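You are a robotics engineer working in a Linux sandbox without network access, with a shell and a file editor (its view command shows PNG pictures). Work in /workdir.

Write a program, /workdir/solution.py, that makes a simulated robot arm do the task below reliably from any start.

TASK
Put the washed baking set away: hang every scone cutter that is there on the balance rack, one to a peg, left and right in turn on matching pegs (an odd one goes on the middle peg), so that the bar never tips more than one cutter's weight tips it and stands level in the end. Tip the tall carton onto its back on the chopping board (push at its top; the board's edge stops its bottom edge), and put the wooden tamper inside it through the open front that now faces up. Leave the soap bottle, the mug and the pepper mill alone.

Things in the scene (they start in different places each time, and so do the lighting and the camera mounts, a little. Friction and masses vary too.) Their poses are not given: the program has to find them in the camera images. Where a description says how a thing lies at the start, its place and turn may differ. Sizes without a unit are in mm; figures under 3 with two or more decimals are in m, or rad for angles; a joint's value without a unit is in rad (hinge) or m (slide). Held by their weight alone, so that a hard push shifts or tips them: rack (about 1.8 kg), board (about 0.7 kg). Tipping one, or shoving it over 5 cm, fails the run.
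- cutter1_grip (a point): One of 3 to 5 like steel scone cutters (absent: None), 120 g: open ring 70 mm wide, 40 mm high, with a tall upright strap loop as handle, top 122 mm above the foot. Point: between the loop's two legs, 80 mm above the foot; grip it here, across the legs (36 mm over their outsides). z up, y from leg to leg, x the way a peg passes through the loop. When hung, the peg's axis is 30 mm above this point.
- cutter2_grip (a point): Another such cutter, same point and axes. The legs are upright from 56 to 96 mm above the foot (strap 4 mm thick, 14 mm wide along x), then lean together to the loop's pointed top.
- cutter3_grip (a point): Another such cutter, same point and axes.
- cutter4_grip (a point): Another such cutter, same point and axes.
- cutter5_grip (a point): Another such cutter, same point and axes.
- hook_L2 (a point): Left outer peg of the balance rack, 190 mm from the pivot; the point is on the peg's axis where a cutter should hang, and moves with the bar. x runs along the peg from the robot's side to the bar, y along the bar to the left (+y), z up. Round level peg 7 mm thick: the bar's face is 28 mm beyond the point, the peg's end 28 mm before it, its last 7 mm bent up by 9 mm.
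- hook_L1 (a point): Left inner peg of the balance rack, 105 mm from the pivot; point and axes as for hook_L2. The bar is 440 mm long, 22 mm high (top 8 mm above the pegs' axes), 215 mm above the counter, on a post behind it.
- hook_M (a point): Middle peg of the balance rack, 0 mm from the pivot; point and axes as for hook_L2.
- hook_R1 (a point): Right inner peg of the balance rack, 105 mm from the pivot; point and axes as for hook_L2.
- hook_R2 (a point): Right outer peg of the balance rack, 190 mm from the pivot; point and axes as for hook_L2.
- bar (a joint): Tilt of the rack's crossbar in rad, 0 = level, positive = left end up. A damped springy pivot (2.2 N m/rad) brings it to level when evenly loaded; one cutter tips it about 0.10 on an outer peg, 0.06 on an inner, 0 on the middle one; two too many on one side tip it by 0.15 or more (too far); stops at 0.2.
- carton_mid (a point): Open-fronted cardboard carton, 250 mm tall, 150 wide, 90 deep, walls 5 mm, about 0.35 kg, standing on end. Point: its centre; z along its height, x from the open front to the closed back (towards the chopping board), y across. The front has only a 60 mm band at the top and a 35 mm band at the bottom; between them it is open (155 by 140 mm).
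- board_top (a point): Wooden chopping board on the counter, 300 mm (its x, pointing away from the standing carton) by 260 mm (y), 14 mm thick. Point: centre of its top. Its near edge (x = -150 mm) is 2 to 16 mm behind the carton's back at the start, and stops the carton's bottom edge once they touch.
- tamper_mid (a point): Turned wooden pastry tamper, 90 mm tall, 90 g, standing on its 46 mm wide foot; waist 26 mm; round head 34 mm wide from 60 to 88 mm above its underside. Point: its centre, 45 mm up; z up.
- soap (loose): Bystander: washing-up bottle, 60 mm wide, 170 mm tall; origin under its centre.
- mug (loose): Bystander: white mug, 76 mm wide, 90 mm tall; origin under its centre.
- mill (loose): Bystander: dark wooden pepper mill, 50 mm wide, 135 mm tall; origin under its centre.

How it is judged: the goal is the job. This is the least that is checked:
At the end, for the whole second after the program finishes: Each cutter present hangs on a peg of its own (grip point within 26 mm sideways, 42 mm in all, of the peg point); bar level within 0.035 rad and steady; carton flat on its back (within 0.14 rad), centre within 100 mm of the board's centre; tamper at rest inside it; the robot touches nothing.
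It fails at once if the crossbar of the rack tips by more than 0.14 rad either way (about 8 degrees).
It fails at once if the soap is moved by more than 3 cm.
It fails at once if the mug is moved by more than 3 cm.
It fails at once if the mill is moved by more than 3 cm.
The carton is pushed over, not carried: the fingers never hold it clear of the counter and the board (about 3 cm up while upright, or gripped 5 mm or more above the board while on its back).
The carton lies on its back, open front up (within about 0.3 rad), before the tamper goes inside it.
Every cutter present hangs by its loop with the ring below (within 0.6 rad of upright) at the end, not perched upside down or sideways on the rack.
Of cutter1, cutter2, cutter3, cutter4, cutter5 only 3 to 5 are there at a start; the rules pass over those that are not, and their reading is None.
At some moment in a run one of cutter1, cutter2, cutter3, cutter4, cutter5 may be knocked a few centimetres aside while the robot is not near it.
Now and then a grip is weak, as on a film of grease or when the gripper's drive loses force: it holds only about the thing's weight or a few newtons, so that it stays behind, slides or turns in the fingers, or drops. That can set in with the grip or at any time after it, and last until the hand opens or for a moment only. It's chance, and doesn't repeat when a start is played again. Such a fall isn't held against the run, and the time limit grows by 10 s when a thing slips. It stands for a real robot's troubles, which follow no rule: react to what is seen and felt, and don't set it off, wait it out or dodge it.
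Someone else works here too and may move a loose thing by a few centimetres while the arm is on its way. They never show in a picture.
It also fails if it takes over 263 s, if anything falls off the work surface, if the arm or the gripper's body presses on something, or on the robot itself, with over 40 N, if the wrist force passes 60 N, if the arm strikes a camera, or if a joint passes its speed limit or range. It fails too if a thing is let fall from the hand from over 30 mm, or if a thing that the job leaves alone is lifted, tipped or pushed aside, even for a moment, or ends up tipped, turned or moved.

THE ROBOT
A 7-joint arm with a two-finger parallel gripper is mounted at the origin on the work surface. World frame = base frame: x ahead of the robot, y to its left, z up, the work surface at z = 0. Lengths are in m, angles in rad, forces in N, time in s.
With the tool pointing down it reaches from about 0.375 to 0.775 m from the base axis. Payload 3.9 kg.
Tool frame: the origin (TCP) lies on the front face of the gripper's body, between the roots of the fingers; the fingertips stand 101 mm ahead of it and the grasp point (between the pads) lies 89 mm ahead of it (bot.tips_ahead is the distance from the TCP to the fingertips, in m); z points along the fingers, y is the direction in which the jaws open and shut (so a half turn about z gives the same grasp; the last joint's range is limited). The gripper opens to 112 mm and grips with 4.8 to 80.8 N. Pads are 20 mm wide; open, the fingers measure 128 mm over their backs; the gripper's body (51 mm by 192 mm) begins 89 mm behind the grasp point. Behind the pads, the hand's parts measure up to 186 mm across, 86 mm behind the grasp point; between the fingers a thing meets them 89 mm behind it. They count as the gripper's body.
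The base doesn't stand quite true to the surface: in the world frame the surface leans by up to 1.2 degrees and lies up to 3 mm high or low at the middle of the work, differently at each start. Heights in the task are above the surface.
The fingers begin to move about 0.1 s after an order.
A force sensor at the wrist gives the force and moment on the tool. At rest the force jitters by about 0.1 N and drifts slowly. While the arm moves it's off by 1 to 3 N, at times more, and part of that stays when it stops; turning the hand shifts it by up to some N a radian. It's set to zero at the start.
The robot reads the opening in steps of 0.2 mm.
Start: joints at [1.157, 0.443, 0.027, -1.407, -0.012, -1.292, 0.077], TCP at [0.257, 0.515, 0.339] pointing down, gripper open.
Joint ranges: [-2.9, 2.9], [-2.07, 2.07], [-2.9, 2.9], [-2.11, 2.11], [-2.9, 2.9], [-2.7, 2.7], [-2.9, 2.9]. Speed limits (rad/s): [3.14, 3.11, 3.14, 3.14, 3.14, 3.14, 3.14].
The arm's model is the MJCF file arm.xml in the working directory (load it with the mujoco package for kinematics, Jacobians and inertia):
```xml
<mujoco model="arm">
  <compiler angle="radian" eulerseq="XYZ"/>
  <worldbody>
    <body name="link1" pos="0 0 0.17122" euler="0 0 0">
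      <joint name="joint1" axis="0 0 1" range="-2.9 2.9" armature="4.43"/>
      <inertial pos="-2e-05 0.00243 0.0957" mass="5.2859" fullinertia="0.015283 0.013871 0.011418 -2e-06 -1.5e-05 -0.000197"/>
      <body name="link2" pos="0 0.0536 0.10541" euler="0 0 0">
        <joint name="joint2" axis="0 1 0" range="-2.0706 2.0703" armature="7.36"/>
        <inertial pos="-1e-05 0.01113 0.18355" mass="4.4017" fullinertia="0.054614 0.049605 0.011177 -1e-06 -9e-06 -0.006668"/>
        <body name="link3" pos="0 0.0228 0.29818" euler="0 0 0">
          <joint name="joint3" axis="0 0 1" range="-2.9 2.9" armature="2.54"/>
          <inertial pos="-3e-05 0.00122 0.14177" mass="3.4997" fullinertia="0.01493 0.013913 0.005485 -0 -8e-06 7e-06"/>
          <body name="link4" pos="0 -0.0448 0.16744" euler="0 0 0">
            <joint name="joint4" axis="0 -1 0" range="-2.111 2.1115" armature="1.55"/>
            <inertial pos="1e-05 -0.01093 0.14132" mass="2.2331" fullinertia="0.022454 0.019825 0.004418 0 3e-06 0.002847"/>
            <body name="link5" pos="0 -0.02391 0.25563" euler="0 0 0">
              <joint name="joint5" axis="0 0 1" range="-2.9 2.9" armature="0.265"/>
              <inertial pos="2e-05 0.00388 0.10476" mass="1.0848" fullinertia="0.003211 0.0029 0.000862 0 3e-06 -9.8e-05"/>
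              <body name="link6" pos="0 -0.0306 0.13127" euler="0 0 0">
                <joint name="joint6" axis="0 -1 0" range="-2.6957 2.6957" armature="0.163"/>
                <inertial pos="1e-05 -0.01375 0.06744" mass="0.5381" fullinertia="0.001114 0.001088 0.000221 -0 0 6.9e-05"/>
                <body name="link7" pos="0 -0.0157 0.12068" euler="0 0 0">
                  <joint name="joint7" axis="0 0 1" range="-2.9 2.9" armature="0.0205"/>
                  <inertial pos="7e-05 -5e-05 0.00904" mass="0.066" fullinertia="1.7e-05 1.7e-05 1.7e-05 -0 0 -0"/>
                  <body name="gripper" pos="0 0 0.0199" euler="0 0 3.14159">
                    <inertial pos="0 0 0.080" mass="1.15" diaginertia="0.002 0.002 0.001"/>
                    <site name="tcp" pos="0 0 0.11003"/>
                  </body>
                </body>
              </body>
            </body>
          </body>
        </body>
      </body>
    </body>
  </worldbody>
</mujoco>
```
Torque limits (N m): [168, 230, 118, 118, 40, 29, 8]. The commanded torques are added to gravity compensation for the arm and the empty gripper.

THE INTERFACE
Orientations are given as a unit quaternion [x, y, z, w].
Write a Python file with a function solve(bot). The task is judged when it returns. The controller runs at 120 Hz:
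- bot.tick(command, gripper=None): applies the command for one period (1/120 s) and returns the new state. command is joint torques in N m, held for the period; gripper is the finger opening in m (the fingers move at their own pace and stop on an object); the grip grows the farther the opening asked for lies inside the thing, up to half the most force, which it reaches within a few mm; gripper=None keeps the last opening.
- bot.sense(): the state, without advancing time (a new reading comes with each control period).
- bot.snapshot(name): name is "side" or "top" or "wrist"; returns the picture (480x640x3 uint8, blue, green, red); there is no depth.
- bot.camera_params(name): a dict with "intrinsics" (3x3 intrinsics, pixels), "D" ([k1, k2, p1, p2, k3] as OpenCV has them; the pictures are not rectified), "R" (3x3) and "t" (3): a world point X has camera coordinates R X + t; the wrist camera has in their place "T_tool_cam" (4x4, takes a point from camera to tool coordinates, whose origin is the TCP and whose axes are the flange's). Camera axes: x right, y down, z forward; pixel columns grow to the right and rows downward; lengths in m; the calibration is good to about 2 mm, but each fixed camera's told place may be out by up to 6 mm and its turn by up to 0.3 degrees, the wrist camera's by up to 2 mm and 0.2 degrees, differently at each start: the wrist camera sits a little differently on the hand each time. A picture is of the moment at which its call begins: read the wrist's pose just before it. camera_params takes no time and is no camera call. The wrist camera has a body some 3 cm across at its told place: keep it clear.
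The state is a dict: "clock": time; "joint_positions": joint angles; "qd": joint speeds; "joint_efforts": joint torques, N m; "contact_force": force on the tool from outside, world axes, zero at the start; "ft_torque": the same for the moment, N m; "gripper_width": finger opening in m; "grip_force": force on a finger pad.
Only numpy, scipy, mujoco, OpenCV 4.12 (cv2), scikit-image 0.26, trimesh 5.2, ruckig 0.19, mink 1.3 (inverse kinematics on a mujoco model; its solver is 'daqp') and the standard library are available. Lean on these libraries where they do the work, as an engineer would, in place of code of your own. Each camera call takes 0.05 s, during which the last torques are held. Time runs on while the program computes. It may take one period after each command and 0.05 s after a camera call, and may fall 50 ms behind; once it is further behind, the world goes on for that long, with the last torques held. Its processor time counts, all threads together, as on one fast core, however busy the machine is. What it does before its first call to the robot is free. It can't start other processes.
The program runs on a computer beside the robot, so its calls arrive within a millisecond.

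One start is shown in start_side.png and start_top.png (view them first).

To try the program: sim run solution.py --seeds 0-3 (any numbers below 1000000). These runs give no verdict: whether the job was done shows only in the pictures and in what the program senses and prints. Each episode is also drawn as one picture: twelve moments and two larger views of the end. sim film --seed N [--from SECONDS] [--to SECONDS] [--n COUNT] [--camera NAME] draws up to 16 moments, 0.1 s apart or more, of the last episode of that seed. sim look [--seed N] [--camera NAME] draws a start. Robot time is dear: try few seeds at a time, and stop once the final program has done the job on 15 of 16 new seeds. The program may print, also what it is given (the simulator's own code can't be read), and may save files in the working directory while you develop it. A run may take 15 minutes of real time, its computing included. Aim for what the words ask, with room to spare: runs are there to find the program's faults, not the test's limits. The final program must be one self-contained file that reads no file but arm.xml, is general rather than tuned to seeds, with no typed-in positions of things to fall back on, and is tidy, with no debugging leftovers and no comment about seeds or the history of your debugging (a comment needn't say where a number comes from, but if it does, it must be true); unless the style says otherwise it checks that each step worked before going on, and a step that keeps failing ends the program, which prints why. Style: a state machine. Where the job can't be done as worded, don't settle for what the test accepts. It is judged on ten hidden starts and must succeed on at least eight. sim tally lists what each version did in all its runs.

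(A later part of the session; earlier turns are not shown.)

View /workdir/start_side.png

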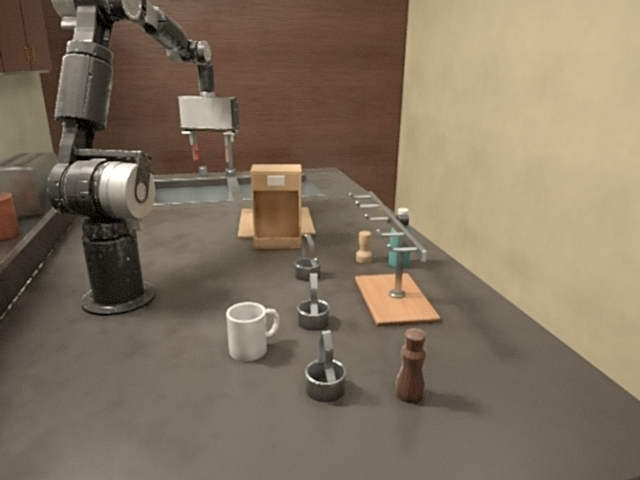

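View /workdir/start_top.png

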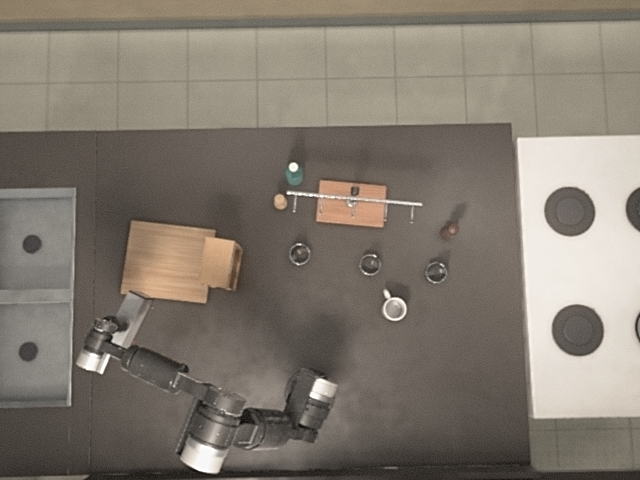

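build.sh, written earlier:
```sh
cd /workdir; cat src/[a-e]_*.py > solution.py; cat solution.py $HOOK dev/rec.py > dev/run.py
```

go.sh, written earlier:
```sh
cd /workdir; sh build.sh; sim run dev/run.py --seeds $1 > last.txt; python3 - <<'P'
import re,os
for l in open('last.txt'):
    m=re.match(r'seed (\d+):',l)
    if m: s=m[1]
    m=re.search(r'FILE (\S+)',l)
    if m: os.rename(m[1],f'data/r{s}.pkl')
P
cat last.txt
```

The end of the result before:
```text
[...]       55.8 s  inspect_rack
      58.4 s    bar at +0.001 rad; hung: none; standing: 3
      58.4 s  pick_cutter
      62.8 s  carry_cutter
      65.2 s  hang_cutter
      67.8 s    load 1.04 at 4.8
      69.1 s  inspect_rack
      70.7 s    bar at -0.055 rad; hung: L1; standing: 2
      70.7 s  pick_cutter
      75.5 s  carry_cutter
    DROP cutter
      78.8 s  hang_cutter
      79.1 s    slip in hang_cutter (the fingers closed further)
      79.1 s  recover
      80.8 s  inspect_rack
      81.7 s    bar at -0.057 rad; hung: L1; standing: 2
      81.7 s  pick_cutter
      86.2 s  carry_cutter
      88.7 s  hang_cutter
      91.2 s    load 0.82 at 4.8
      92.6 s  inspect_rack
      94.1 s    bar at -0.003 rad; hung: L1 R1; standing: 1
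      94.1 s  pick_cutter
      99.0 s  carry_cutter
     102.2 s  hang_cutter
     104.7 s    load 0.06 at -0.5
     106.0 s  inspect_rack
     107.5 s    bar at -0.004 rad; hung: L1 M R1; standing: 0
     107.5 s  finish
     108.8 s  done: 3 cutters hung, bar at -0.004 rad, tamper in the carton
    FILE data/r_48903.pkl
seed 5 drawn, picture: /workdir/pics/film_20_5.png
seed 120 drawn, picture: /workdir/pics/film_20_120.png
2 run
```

```bash
cd /workdir && wc -l src/*.py && cat src/a_head.py src/b_vision.py
```

```bash
cd /workdir && cat src/c_arm.py src/d_plan.py
```

```bash
cd /workdir && cat src/e_job.py
```

```bash
cd /workdir && cat build.sh go.sh dev/rec.py dev/hook_drop.py dev/util.py dev/plot.py dev/shots.py; ls data dev; sim tally
```

```text
  137 src/a_head.py
  586 src/b_vision.py
  183 src/c_arm.py
  120 src/d_plan.py
  708 src/e_job.py
 1734 total
"""Put the baking set away: tip the carton, stow the tamper, hang the cutters.

The job is a state machine (class Job).  Things are found roughly in the top
picture, then located by fitting their edges to wrist pictures.  All poses are
4x4 matrices in the counter's frame, which is measured during the survey.
"""
import collections
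import copy
import itertools

import cv2
import mink
import mujoco
import numpy as np
import ruckig
from numpy.linalg import inv, norm
from scipy.optimize import least_squares, linear_sum_assignment
from scipy.spatial import KDTree

cv2.setNumThreads(1)

DT = 1 / 120
GRASP_AHEAD = 0.089             # from the TCP to the point between the pads
OPEN = 0.112
SHOULDER, WRIST_CENTRE = np.array([0, 0, 0.2766]), np.array([0, 0, -0.3396])    # in the base's and the hand's frame
HAND_BODY = np.array([[-0.026, -0.096, -0.185], [0.026, 0.096, -0.084]])       # boxes about the grasp point
HAND_CAMERA = np.array([[0.020, -0.032, -0.205], [0.092, 0.015, -0.157]])
HAND_WRIST = np.array([[-0.050, -0.050, -0.380], [0.050, 0.050, -0.185]])
HAND_IN_PICTURE = np.array([[-0.100, -0.150, -0.100], [0.024, 0.150, -0.089]])

CUTTER_GRIP = 0.080             # heights above the cutter's foot
CUTTER_HANG = 0.110
RIM_HEIGHT, RIM_RADIUS = 0.040, 0.0342
LOOP_WIDTH = 0.036
CUTTER_WEIGHT = 0.120 * 9.81

PEGS = {'L2': 0.190, 'L1': 0.105, 'M': 0.0, 'R1': -0.105, 'R2': -0.190}
PEG_HEIGHT = 0.215
PIVOT_STIFFNESS = 2.2
THREADING_HEIGHT = 0.082        # of the peg above the cutter's foot, while the loop passes over its bent end
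BEFORE_PEG = -0.086             # where the cutter waits, clear of those that hang
BAR = np.array([[0.028, -0.220, -0.014], [0.036, 0.220, 0.008]])           # about the middle peg's point
PEG_BOXES = np.array([[[[-0.021, y - 0.0035, -0.0035], [0.028, y + 0.0035, 0.0035]],
                       [[-0.031, y - 0.0035, 0.0], [-0.021, y + 0.0035, 0.0125]]] for y in PEGS.values()]).reshape(-1, 2, 3)
RACK_BASE = np.array([[-0.025, -0.120, 0.0], [0.125, 0.120, 0.0105]])      # about the spot below that point
RACK_POST = np.array([[0.037, -0.016, 0.0], [0.082, 0.016, 0.236]])

BOARD = np.array([0.300, 0.260, 0.014])
CARTON = np.array([0.090, 0.150, 0.250])
BOARD_BOX = np.array([BOARD * [-0.5, -0.5, 0], BOARD * [0.5, 0.5, 1]])
CARTON_BOX = np.array([-CARTON / 2, CARTON / 2])
CARTON_WALL = 0.005
CARTON_MOUTH = (-0.090, 0.065)  # the opening's extent along the carton's z

TAMPER = np.array([[0.023, 0.0], [0.023, 0.021], [0.013, 0.030], [0.013, 0.052], [0.017, 0.060], [0.017, 0.090]])
TAMPER_GRIP = 0.074
SOAP, MUG, MILL = (0.030, 0.170), (0.038, 0.090), (0.025, 0.135)       # radius, height
MUG_HANDLE = np.array([[0.038, -0.012, 0.0], [0.074, 0.012, 0.082]])


# ---------------------------------------------------------------- geometry

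def rotation(x, y, z):
    return cv2.Rodrigues(np.array([x, y, z], float))[0]


def frame(x=0.0, y=0.0, z=0.0, yaw=0.0, pitch=0.0, roll=0.0):
    T = np.eye(4)
    if yaw or pitch or roll:
        T[:3, :3] = rotation(0, 0, yaw) @ rotation(0, pitch, 0) @ rotation(roll, 0, 0)
    T[:3, 3] = x, y, z
    return T


def apply(T, points):
    return np.asarray(points) @ T[:3, :3].T + T[:3, 3]


def shifted(T, offset):
    return frame(*offset) @ T


def at_height(T, z):
    return shifted(T, (0, 0, z - T[2, 3]))


def turned(T, yaw):
    """T turned on the spot about the vertical."""
    return frame(*T[:3, 3], yaw) @ shifted(T, -T[:3, 3])


def heading(T):
    return np.arctan2(T[1, 0], T[0, 0])


def wrap(angle, period=2 * np.pi):
    return (angle + period / 2) % period - period / 2


def turn_between(A, B):
    return cv2.Rodrigues(B[:3, :3] @ A[:3, :3].T)[0].ravel()


def between(A, B, share):
    """The pose a share of the way along the straight move from A to B."""
    T = A + share * (B - A)
    T[:3, :3] = rotation(*share * turn_between(A, B)) @ A[:3, :3]
    return T


def separation(A, B):
    """Distance between two poses, with a radian counted as 0.25 m."""
    return max(norm(A[:3, 3] - B[:3, 3]), 0.25 * norm(turn_between(A, B)))


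def hand_at(point, yaw, pitch=0.0):
    """Hand pose with the grasp point at `point`, fingers down; pitch leans the body back from the camera's side."""
    return frame(*point, yaw, -pitch, np.pi)


def offsets(reach, step, heights=(0.0,)):
    """A square grid of horizontal displacements, at each of some heights."""
    line = np.arange(-round(reach / step), round(reach / step) + 1) * step
    return np.array(list(itertools.product(line, line, heights)))


def corners(box):
    return np.array(list(itertools.product(*box.T)))


def finger_boxes(opening):
    """Boxes (low and high corner, about the grasp point) round the two fingers and their roots."""
    w = opening / 2
    right = np.array([[[-0.0105, w, -0.030], [0.0105, w + 0.009, 0.012]],
                      [[-0.0115, w, -0.089], [0.0115, w + 0.020, -0.030]]])
    return np.concatenate([right, np.sort(right * [1, -1, 1], axis=1)])


# ---------------------------------------------------------------- pictures

class View:
    """A picture with its camera's pose T, prepared for finding edges and thin bright ridges."""

    def __init__(self, image, camera, T):
        self.K, self.D, self.T = np.asarray(camera['intrinsics'], float), np.asarray(camera['D'], float), T
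        self.lab = cv2.cvtColor(image.astype(np.float32) / 255, cv2.COLOR_BGR2Lab)
        smooth = cv2.GaussianBlur(self.lab, (0, 0), 0.7)
        gx, gy = (cv2.Sobel(smooth, cv2.CV_32F, *d, scale=1 / 8) for d in ((1, 0), (0, 1)))
        self.edges = cv2.merge([cv2.transform(a * b, np.ones((1, 3))) for a, b in ((gx, gx), (gx, gy), (gy, gy))])
        self.ridges = curvature(self.lab[..., 0])
        self.clear = np.ones(image.shape[:2], np.float32)

    def without(self, solids):
        """The same view, blind to wherever it shows the convex solids (each given by points)."""
        view, clear = copy.copy(self), np.ones_like(self.clear)
        for points in solids:
            if ((points - self.eye) @ self.T[:3, 2] > 0.01).any():
                cv2.fillConvexPoly(clear, cv2.convexHull(np.int32(self.project(points))), 0)
        view.clear = self.clear * cv2.erode(clear, np.ones((7, 7)))
        return view

    @property
    def eye(self):
        return self.T[:3, 3]

    def project(self, points):
        """Pixels of points; plain numpy, as the searches project millions of them."""
        c = (points - self.eye) @ self.T[:3, :3]
        xy = np.clip(c[..., :2] / np.maximum(c[..., 2:], 1e-3), -2, 2)
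        x, y = xy[..., :1], xy[..., 1:]
        r2 = x * x + y * y
        k1, k2, p1, p2, k3 = self.D
        xy = xy * (1 + r2 * (k1 + r2 * (k2 + r2 * k3)) + 2 * (p1 * y + p2 * x)) + r2 * [p2, p1]
        return xy * self.K.diagonal()[:2] + self.K[:2, 2]

    def on_plane(self, pixel, z):
        ray = self.T[:3, :3] @ [*cv2.undistortPoints(np.array([[pixel]], float), self.K, self.D)[0, 0], 1]
        return self.eye + ray * (z - self.eye[2]) / ray[2]

    @staticmethod
    def sample(layer, pixels):
        return cv2.remap(layer, pixels.astype(np.float32), None, cv2.INTER_LINEAR)

    def sees(self, points):
        return self.sample(self.clear, self.project(points)[None])[0] > 0.99

    def plan(self, layer, cells, z):
        """The layer redrawn on a grid of cells at height z."""
        return self.sample(layer, self.project(np.dstack([cells, np.full(cells.shape[:2], z)])))

    def normals(self, marks):
        pixels = self.project(marks[:, 0])
        along = self.project(marks[:, 1]) - pixels
        return pixels, along[:, ::-1] * [-1, 1] / (norm(along, axis=1, keepdims=True) + 1e-9)

    def strength(self, pixels, normals, ridge):
        """How strong an edge or ridge with the given normal is at each pixel."""
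        across, along = split(self.sample(self.ridges if ridge else self.edges, pixels), normals)
        if not ridge:
            across, along = np.sqrt(np.abs(across)), np.sqrt(np.abs(along))
        return np.maximum(across - np.abs(along), 0) * (self.sample(self.clear, pixels) > 0.99)


def curvature(light):
    light = cv2.GaussianBlur(light, (0, 0), 1.0)
    return cv2.merge([cv2.Sobel(light, cv2.CV_32F, *d, scale=-1 / 4) for d in ((2, 0), (1, 1), (0, 2))])


def split(tensor, normal):
    """The parts of a symmetric tensor (xx, xy, yy) along a normal and square to it."""
    x, y = np.float32(normal[..., 0]), np.float32(normal[..., 1])
    across = tensor[..., 0] * (x * x) + tensor[..., 1] * (2 * x * y) + tensor[..., 2] * (y * y)
    return across, tensor[..., 0] + tensor[..., 2] - across


# ---------------------------------------------------------------- shapes
# A shape is a function from the eye's place in the thing's frame to the marks
# seen from there: (edge marks, ridge marks).  A mark is a point and a second
# point just beside it that gives the edge's direction.

NO_MARKS = np.zeros((0, 2, 3))
TAMPER_LYING = frame(z=0.0214, pitch=np.pi / 2 + 0.087) @ frame(z=-0.040)      # on its foot's and its head's rims


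def segment(a, b, step):
    a, b = np.array(a, float), np.array(b, float)
    count = max(int(norm(b - a) / step), 2)
    points = a + (np.arange(count)[:, None] + 0.5) / count * (b - a)
    return np.stack([points, points + (b - a) / norm(b - a) * 1e-4], 1)


def outline(corners, step):
    return np.concatenate([segment(a, b, step) for a, b in zip(corners, np.roll(corners, -1, 0))])


def top_outline(low, high, step):
    return outline([[low[0], low[1], high[2]], [high[0], low[1], high[2]], high, [low[0], high[1], high[2]]], step)


def circle(radius, z, count):
    angle = np.arange(count)[:, None] * 2 * np.pi / count + [0, 0.002]
    return np.stack([radius * np.cos(angle), radius * np.sin(angle), np.full_like(angle, z)], -1)


def box_edges(box, eye, step):
    faces = (eye - box) * [[-1], [1]] > 0
    marks = [NO_MARKS]
    for (i, j), a, b in itertools.product(((0, 1), (1, 2), (2, 0)), (0, 1), (0, 1)):
        if faces[a, i] or faces[b, j]:
            ends = box.copy()
            ends[:, i], ends[:, j] = box[a, i], box[b, j]
            marks.append(segment(*ends, step))
    return np.concatenate(marks)


def unhidden(marks, eye, inside):
    """The marks whose sight line doesn't pass through the solid."""
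    rays = eye - marks[:, 0]
    rays /= norm(rays, axis=1, keepdims=True)
    return marks[~inside(marks[:, :1] + np.arange(0.002, 0.12, 0.002)[:, None] * rays[:, None]).any(1)]


def board_shape(eye):
    return top_outline(*BOARD_BOX, 0.012), NO_MARKS


def carton_shape(eye):
    marks = box_edges(CARTON_BOX, eye, 0.010)
    x, y = -CARTON[0] / 2, CARTON[1] / 2 - CARTON_WALL
    if eye[0] < x - 0.3 * norm(eye[1:]):
        low, high = CARTON_MOUTH
        marks = np.concatenate([marks, outline([[x, -y, low], [x, y, low], [x, y, high], [x, -y, high]], 0.008)])
    return marks, NO_MARKS


def base_shape(eye):
    return top_outline(*RACK_BASE, 0.008), NO_MARKS


def bar_shape(eye):
    marks = [box_edges(BAR, eye, 0.008)]
    for y in PEGS.values():
        side = np.array([0, -eye[2], eye[1] - y]) * 0.0033 / np.hypot(eye[2], eye[1] - y)
        marks += [segment([-0.019, y, 0] + s, [0.018, y, 0] + s, 0.003) for s in (side, -side)]
    return np.concatenate(marks), NO_MARKS


def rim_shape(eye):
    return NO_MARKS, circle(RIM_RADIUS, RIM_HEIGHT, 60)


STRAP = np.array([[0.033, 0.041], [0.018, 0.057], [0.018, 0.097], [0.002, 0.122]])      # outer face: y, z


def inside_strap(points):
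    x, y, z = np.moveaxis(np.abs(points), -1, 0)
    depth = np.interp(z, STRAP[:, 1], STRAP[:, 0], left=-1, right=-1) - y
    return (x < 0.0065) & (depth > 0.0005) & (depth < 0.005)


def strap_shape(eye):
    marks = [segment([x, s * a[0], a[1]], [x, s * b[0], b[1]], 0.0025 if a[0] != b[0] else 0.008)
             for x in (-0.007, 0.007) for s in (-1, 1) for a, b in zip(STRAP, STRAP[1:])]
    marks += [segment([-0.007, s * y, z], [0.007, s * y, z], 0.003) for s in (-1, 1) for y, z in STRAP[2:]]
    return unhidden(np.concatenate(marks), eye, inside_strap), NO_MARKS


def inside_ring(points):
    return (np.abs(norm(points[..., :2], axis=-1) - 0.0335) < 0.0012) & (points[..., 2] > 0) & (points[..., 2] < RIM_HEIGHT)


def flanks(radius, bottom, top, eye):
    """Marks on the two sides of an upright cylinder's outline; none if it is seen nearly end on."""
    step = 0.003 * norm(eye) / max(norm(eye[:2]), 1e-3)
    angles = np.arctan2(eye[1], eye[0]) + np.array([-1, 1]) * np.arccos(min(radius / norm(eye[:2]), 1))
    places = radius * np.c_[np.cos(angles), np.sin(angles)]
    return [segment([*place, bottom], [*place, top], step) for place in places if step < 0.015]


def ring_shape(eye):
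    """The cutter's ring by its edges, as seen from any side."""
    marks = np.concatenate([circle(0.035, z, 40) for z in (0, RIM_HEIGHT)] + flanks(0.035, 0, RIM_HEIGHT, eye))
    return unhidden(marks, eye, inside_ring), NO_MARKS


def cutter_shape(eye):
    """An upright cutter: the edges of ring and loop, and the bright rim."""
    return np.concatenate([strap_shape(eye)[0], ring_shape(eye)[0]]), unhidden(rim_shape(eye)[1], eye, inside_strap)


def fallen_cutter_shape(eye):
    """Ring and loop by their edges, with the loop's narrow sides as ridges when they face the eye."""
    middle = STRAP - [0.002, 0.001]
    sides = [segment([np.sign(eye[0]) * 0.007, s * a[0], a[1]], [np.sign(eye[0]) * 0.007, s * b[0], b[1]], 0.003)
             for s in (-1, 1) for a, b in zip(middle, middle[1:]) if abs(eye[0]) > 0.4 * norm(eye)]
    edges, ridges = (unhidden(marks, eye, inside_ring) for marks in (strap_shape(eye)[0], np.concatenate([NO_MARKS, *sides])))
    return np.concatenate([ring_shape(eye)[0], edges]), ridges


def inside_tamper(points):
    radius = np.interp(points[..., 2], TAMPER[:, 1], TAMPER[:, 0], left=0, right=0)
    return norm(points[..., :2], axis=-1) < radius - 0.0004


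def tamper_shape(eye):
    marks = [circle(*TAMPER[i], count) for i, count in ((0, 28), (1, 28), (5, 40))]
    for (radius, bottom), (_, top) in TAMPER.reshape(3, 2, 2):
        marks += flanks(radius, bottom, top, eye)
    return unhidden(np.concatenate(marks), eye, inside_tamper), NO_MARKS


# ---------------------------------------------------------------- matching shapes to pictures

def evidence(views, shape, T, shifts=np.zeros((1, 3))):
    """Support (0 to 1) that the pictures give the shape at pose T moved by each of the shifts."""
    total, count = np.zeros(len(shifts)), 0
    for view in views:
        for ridge, marks in enumerate(shape(apply(inv(T), view.eye))):
            if len(marks):
                marks = apply(T, marks)
                strength = view.strength(view.project(marks[:, 0] + shifts[:, None]), view.normals(marks)[1], ridge)
                total += (strength / (strength + 2)).sum(1)
                count += max(view.sees(marks[:, 0]).sum(), len(marks) / 2)
    return total / max(count, 1)
< truncated lines 371-440 >
...ear, COARSE, 0) > 0.99]
    return np.clip((chroma - np.percentile(counter, 35) - 0.03) / 0.07, 0, 1).astype(np.float32)


def find_slab(wood, size, margin=0.024):
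    """Pose of the rectangle of this size that best matches a plan of woodiness."""
    half = int((norm(size) / 2 + margin) / COARSE_STEP)
    around = np.stack(np.mgrid[-half:half + 1, -half:half + 1], -1) * COARSE_STEP
    found = []
    for yaw in np.arange(-np.pi / 2, np.pi / 2, 0.07):
        outside = (np.abs(around @ frame(yaw=yaw)[:2, :2]) - size / 2).max(-1)
        inner, outer = (outside < 0) & (outside > -2 * margin), (outside >= 0) & (outside < margin)
        kernel = np.float32(inner / inner.sum() - outer / outer.sum())
        score = cv2.filter2D(wood, -1, kernel, borderType=cv2.BORDER_CONSTANT)
        found.append((score.max(), *COARSE.reshape(-1, 2)[score.argmax()], 0, yaw))
    return frame(*max(found)[1:])


def find_board_and_carton(top):
    """Poses of the board (below its centre) and of the carton standing at its edge."""
    both = find_slab(top.plan(woodiness(top), COARSE, BOARD[2]), BOARD[:2] + [CARTON[0], 0])
    found = []
    for rough in (both, turned(both, np.pi)):
        poses = [turned(rough @ frame(CARTON[0] / 2), a) for a in np.arange(-0.2, 0.21, 0.04)]
        board = refine([top], board_shape, search([top], board_shape, poses, offsets(0.04, 0.004)), SLIDE, (2.5, 1.5))
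        rough = board @ frame(-(BOARD[0] + CARTON[0]) / 2 - 0.009, 0, CARTON[2] / 2)
        shifts = cells((-0.016, -0.080), (0.017, 0.081), 0.004).reshape(-1, 2) @ board[:3, :2].T
        poses = [turned(rough, a) for a in np.arange(-0.15, 0.16, 0.05)]
        carton = refine([top], carton_shape, search([top], carton_shape, poses, shifts), SLIDE, (2, 1.5))
        found.append((evidence([top], board_shape, board)[0] + evidence([top], carton_shape, carton)[0], board, carton))
    return max(found, key=lambda f: f[0])[1:]


def relocate(view, shape, T, reach, turn=0.0):
    """Pose and evidence of a thing that may have slid and turned a little since it was at T."""
    step = 2.5 * norm(view.eye - T[:3, 3]) / view.K[0, 0]
    poses = [turned(T, a) for a in np.linspace(-turn, turn, 1 + 2 * round(turn / 0.05))]
    T = search([view], shape, poses, offsets(reach, step))
    T = refine([view], shape, T, [0.005, 0.005, 0.001, turn / 4, 0, 0])
    return T, evidence([view], shape, T)[0]


class Rack:
    """The rack's pose (on the counter, below the middle peg's point) and the bar's tilt."""

    def __init__(self, T, tilt=0.0):
        self.T, self.tilt = T, tilt
        self.bar = T @ frame(z=PEG_HEIGHT, roll=tilt)
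        self.parts = [(base_shape, T), (bar_shape, self.bar)]

    def peg(self, name):
        return apply(self.bar, [0, PEGS[name], 0])

    def fitted(self, views, spread, reaches=(4, 2.5, 1.5)):
        """The rack refitted; spread is for (x, y, z, yaw, pitch, roll, tilt)."""
        def moved(*p):
            return Rack(self.T @ frame(*p[:6]), self.tilt + p[6])

        return moved(*fit(views, lambda *p: moved(*p).parts, spread, reaches))

    def support(self, view, shifts=offsets(0.002, 0.001)):
        """Evidence for base and bar together (0 to 2) at each of the shifts."""
        return sum(evidence([view], shape, T, shifts) for shape, T in self.parts)

    def followed(self, view):
        """The rack where the view shows it: this one, unless somebody has moved it."""
        def slid(rack, axis):
            shifts = np.outer(np.arange(-0.055, 0.0551, 0.001), rack.T[:3, axis])
            scores = rack.support(view, shifts)
            return scores.max(), Rack(shifted(rack.T, shifts[scores.argmax()]), self.tilt)

        stays = self.support(view).max()
        if stays > 1.05:
            return self
        turns = (slid(slid(Rack(turned(self.T, yaw), self.tilt), 0)[1], 1) for yaw in np.arange(-6, 7) * 0.015)
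        score, rack = max(turns, key=lambda found: found[0])
        if score < max(stays + 0.15, 0.85):
            return self
        return rack.fitted([view], [0.003, 0.003, 0, 0.003, 0, 0, 0], (3, 2, 1.5))

    def tilted(self, view):
        """The rack with its bar's tilt measured, from a view of the whole bar."""
        racks = [Rack(self.T, tilt) for tilt in np.arange(-0.15, 0.151, 0.0075)]
        rack = max(racks, key=lambda r: evidence([view], bar_shape, r.bar, offsets(0.001, 0.001)).max())
        return Rack(self.T, rack.fitted([view], [0.001, 0.001, 0, 0.0001, 0, 0, 0.02], (3, 2, 1.5)).tilt)

    def inspected(self, view):
        """The rack as it is now, whether the bar has tilted or the whole has been moved."""
        rack = self.tilted(view)
        stays = rack.support(view).max()
        if stays < 1.0:
            moved = max((Rack(self.T, tilt).followed(view) for tilt in (0, 0.055, -0.055, 0.1, -0.1)),
                        key=lambda r: r.support(view).max())
            if moved.support(view).max() > stays + 0.1:
                return moved.tilted(view)
        return rack

    def evidence(self, views):
        return evidence(views, bar_shape, self.bar)[0]

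    def overhead(self):
        """The bar and the pegs, as solids that hide what is below them."""
        return [apply(self.bar, corners(box)) for box in (BAR, *PEG_BOXES)]


def find_rack(top, board):
    wood = top.plan(woodiness(top), COARSE, RACK_BASE[1, 2])
    wood[(np.abs((COARSE - board[:2, 3]) @ board[:2, :2] + [0.05, 0]) < [0.24, 0.17]).all(-1)] = 0
    centre = find_slab(wood, np.ptp(RACK_BASE, axis=0)[:2])
    rough = centre @ frame(-RACK_BASE[:, 0].mean())
    rough = search([top], base_shape, [turned(rough, a) for a in np.arange(-0.12, 0.13, 0.03)], offsets(0.016, 0.004))
    return Rack(rough).fitted([top], [0.01, 0.01, 0, 0.05, 0, 0, 0], (2.5, 1.5))


def measure_rack(views, rough):
    """The rack's pose in all six degrees of freedom from several wrist pictures, while its bar is level."""
    T = search(views, base_shape, [rough.T], offsets(0.018, 0.002, (-0.007, 0, 0.007)))
    rack = Rack(T).fitted(views, [0.01, 0.01, 0.01, 0.02, 0, 0, 0], (3, 2))
    bar = search(views, bar_shape, [rack.bar], offsets(0.007, 0.001, (-0.002, 0, 0.002)))
    rack = Rack(shifted(rack.T, bar[:3, 3] - rack.bar[:3, 3]))
    return rack.fitted(views, [0.01, 0.01, 0.01, 0.02, 0.02, 0.02, 0], (5, 3, 2, 1.5))


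def find_rims(view, low, high, z=RIM_HEIGHT, step=0.002):
    """(score, x, y) of each thin bright circle of a cutter's size at height z, best first."""
    pad = RIM_RADIUS + 0.005
    grid = cells(np.array(low) - pad, np.array(high) + pad, step)
    pixels_per_cell = view.K[0, 0] * step / (view.eye[2] - z)
    light = view.plan(cv2.GaussianBlur(view.lab[..., 0], (0, 0), 0.4 * pixels_per_cell), grid, z)
    ridges = curvature(light) * (cv2.erode(view.plan(view.clear, grid, z), np.ones((3, 3))) > 0.99)[..., None]
    score = np.zeros(light.shape, np.float32)
    for angle in np.arange(12) * np.pi / 12:
        normal = np.array([np.cos(angle), np.sin(angle)])
        across, along = split(ridges, normal)
        strength = np.maximum(across - np.abs(along), 0)
        for dx, dy in np.outer([1, -1], normal) * RIM_RADIUS / step:
            score += cv2.warpAffine(strength / (strength + 1.2), np.float32([[1, 0, dx], [0, 1, dy]]), score.shape[::-1]) / 24
    rims = []
    while score.max() > 0.3:
        i, j = np.unravel_index(score.argmax(), score.shape)
        rims.append((score[i, j], *grid[i, j]))
        cv2.circle(score, (int(j), int(i)), int(0.05 / step), 0, -1)
    return rims


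def locate_cutter(view, rim, about):
    """Full pose of an upright cutter whose rim has been found; its heading is within a quarter turn of `about`."""
    poses = [frame(*rim[:3, 3], about + yaw) for yaw in np.arange(-np.pi / 2, np.pi / 2, 0.05)]
    return refine([view], cutter_shape, search([view], strap_shape, poses), [0.002, 0.002, 0.002, 0.05, 0, 0], (2.5, 1.5))


def on_its_side(centre, yaw, droop=0.0):
    """Pose of a cutter that lies with its ring's centre above a point, its loop towards yaw, drooping by an angle."""
    height = 0.035 * np.cos(droop) + RIM_HEIGHT / 2 * np.sin(droop)
    return frame(*(centre + [0, 0, height]), yaw, np.pi / 2 + droop) @ frame(z=-RIM_HEIGHT / 2)


def find_fallen_cutter(view, spot, floor):
    """Pose of a cutter lying on its side near a spot, with y level whichever way the loop has rolled; or None."""
    poses = [on_its_side(np.r_[spot, 0], yaw) for yaw in np.arange(0, np.pi, 0.12)]
    ring = refine([view], ring_shape, search([view], ring_shape, poses, offsets(0.06, 0.003)), [0.004, 0.004, 0, 0.05, 0, 0])
    centre, yaw = apply(ring, [0, 0, RIM_HEIGHT / 2]), np.arctan2(ring[1, 2], ring[0, 2])
    centre[2] = floor(centre)
    poses = [on_its_side(centre, yaw + flip, droop) @ frame(yaw=roll)
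             for flip in (0, np.pi) for droop in (0, 0.33) for roll in np.arange(0, np.pi, 0.2)]
    T = search([view], fallen_cutter_shape, poses, offsets(0.004, 0.002))
    T = refine([view], fallen_cutter_shape, T, [0.003, 0.003, 0.002, 0.04, 0.05, 0.05])
    if evidence([view], fallen_cutter_shape, T)[0] < 0.4:
        return None
    return frame(*T[:3, 3], np.arctan2(T[1, 2], T[0, 2]), np.arccos(T[2, 2]))


def clutter(view):
    """Places where the view shows something with sharp edges, the most striking first."""
    sharp = np.clip((np.sqrt(view.edges[..., 0] + view.edges[..., 2]) - 2.5) / 3, 0, 1) * view.clear
    return patches(view, sharp, 0.035, 3, 0.06, 7)


def locate_held(view, hand, held):
    """Pose in the hand of a cutter gripped at `held`, which may since have slid or swung between the pads; or None."""
    pads = hand @ held @ frame(*inv(held)[:3, 3])

    def moved(y, z, pitch):
        return pads @ frame(pitch=pitch) @ frame(0, y, z) @ inv(pads) @ hand @ held

    def best(pitch):
        shifts = np.array([[0, y, z] for y in np.arange(-0.003, 0.0031, 0.0006) for z in np.arange(-0.036, 0.005, 0.0015)])
        T = moved(0, 0, pitch)
        scores = evidence([view], rim_shape, T, shifts @ T[:3, :3].T) - 0.1 * abs(pitch) - np.abs(shifts[:, 2])
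        return scores.max(), *shifts[scores.argmax(), 1:], pitch

    start = np.array(max(map(best, np.arange(-0.4, 0.41, 0.02)))[1:])
    T = moved(*start + fit([view], lambda *p: [(rim_shape, moved(*start + p))], [0.002, 0.004, 0.03], (3, 2)))
    return inv(hand) @ T if evidence([view], rim_shape, T)[0] > 0.25 else None


def hangs_on(view, rack, name):
    """Whether a cutter hangs upright from this peg."""
    T = frame(*(rack.peg(name) - [0, 0, CUTTER_HANG]), heading(rack.T))
    shifts = cells((-0.024, -0.006), (0.021, 0.0061), 0.0015).reshape(-1, 2) @ rack.T[:3, :2].T
    T = search([view], cutter_shape, [turned(T, yaw) for yaw in (-0.2, 0, 0.2)], shifts)
    T = refine([view], cutter_shape, T, [0.002, 0.002, 0.002, 0.05, 0.03, 0.03], (3, 1.5))
    return evidence([view], cutter_shape, T)[0] > 0.33


def find_tamper(view, spot, reach, floor):
    """Pose of the tamper near a spot, standing or lying on whatever floor(point) says is there; or None."""
    wood = woodiness(view)

    def settled(T, pose_at, turn):
        T, support = relocate(view, tamper_shape, at_height(T, pose_at[2, 3] + floor(apply(T, [0, 0, 0.045]))), 0.008, turn)
        axis = apply(T, np.linspace([0, 0, 0.01], [0, 0, 0.085], 12))
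        return support * np.sqrt(view.sample(wood, view.project(axis)[None]).mean()), T

    place = frame(*spot[:2], floor(spot))
    support, T = settled(relocate(view, tamper_shape, place, reach)[0], np.eye(4), 0)
    if support < 0.55:
        poses = [turned(place, yaw) @ TAMPER_LYING for yaw in np.arange(0, 2 * np.pi, 0.13)]
        lying = settled(search([view], tamper_shape, poses, offsets(reach, 0.0035)), TAMPER_LYING, 0.1)
        support, T = max((support, T), lying, key=lambda found: found[0])
    return T if support > 0.42 else None


def sight_tamper(view, near):
    T, support = relocate(view, tamper_shape, near, 0.012, 0.0 if near[2, 2] > 0.7 else 0.1)
    return T if support > 0.38 else None


def sight_cutter(view, near):
    T = locate_cutter(view, relocate(view, rim_shape, near, 0.012)[0], heading(near))
    return T if evidence([view], cutter_shape, T)[0] > 0.33 else None


def sight_ring(view, near):
    T, support = relocate(view, ring_shape, near, 0.012, 0.1)
    return T if support > 0.33 else None


def wrist_rims(view, centre, reach, z=0.0):
    """Poses (yaw unknown) of the upright cutters near a spot whose feet are at height z, from a wrist picture."""
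    rims = []
    for _, x, y in find_rims(view, centre[:2] - reach, centre[:2] + reach, z + RIM_HEIGHT)[:7]:
        T = refine([view], rim_shape, frame(x, y, z), [0.005, 0.005, 0.006, 0, 0, 0], (4, 2))
        if evidence([view], rim_shape, T)[0] > 0.5 and abs(T[2, 3] - z) < 0.016:
            rims.append(T)
    return rims


def top_rims(top):
    """Places of the upright cutters, and the pose of the mug (x to its handle), whose rim is alike but which is white."""
    cutters, whitest, mug = [], 5, None
    around = cells((-0.055, -0.055), (0.056, 0.056), 0.003)
    radius = norm(around, axis=-1)
    for score, x, y in find_rims(top, *WORK_AREA):
        light = top.plan(top.lab[..., 0], around + [x, y], RIM_HEIGHT)
        whiteness = np.median(light[radius < 0.038]) - np.median(light[radius > 0.046])
        if score > 0.42 and whiteness < 5:
            cutters.append(np.array([x, y]))
        elif score > 0.42 and whiteness > whitest:
            whitest, mug = whiteness, top.on_plane(top.project(np.array([x, y, RIM_HEIGHT])), MUG[1])[:2]
    if mug is None:
        return cutters, None
    rings = np.array([circle(r, 0, 48)[:, 0, :2] for r in (0.050, 0.055, 0.060)])
    return cutters, frame(*mug, 0, top.plan(top.lab[..., 0], rings + mug, 0.070).sum(0).argmax() * 2 * np.pi / 48)


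def patches(view, layer, z, count, least=0.15, size=5):
    """Centres, taken at height z, of the strongest small patches in a layer of a picture."""
    grid = cells(*WORK_AREA, 0.003)
    plan = view.plan(layer, grid, z)
    score = cv2.GaussianBlur(plan, (0, 0), size) - cv2.GaussianBlur(plan, (0, 0), 3 * size)
    found = []
    while len(found) < count and score.max() > least:
        i, j = np.unravel_index(score.argmax(), score.shape)
        near = norm(grid - grid[i, j], axis=-1) < 0.045
        found.append(np.average(grid[near], axis=0, weights=plan[near]))
        cv2.circle(score, (int(j), int(i)), 4 * size, 0, -1)
    return found


def find_turned_wood(top, boxes):
    """Places of the pale wooden things (the tamper) and the dark red one (the mill) that lie outside the boxes."""
    wood = woodiness(top) * top.without([apply(T, corners(box)) for T, box in boxes]).clear
    pale = np.clip((np.arctan2(top.lab[..., 2], top.lab[..., 1]) - 0.9) / 0.15, 0, 1).astype(np.float32)
    return patches(top, wood * pale, 0.050, 3), patches(top, wood * (1 - pale), 0.070, 1)


def find_soap(top):
    return patches(top, np.clip(-top.lab[..., 1] / 10, 0, 1), 0.070, 1)
```

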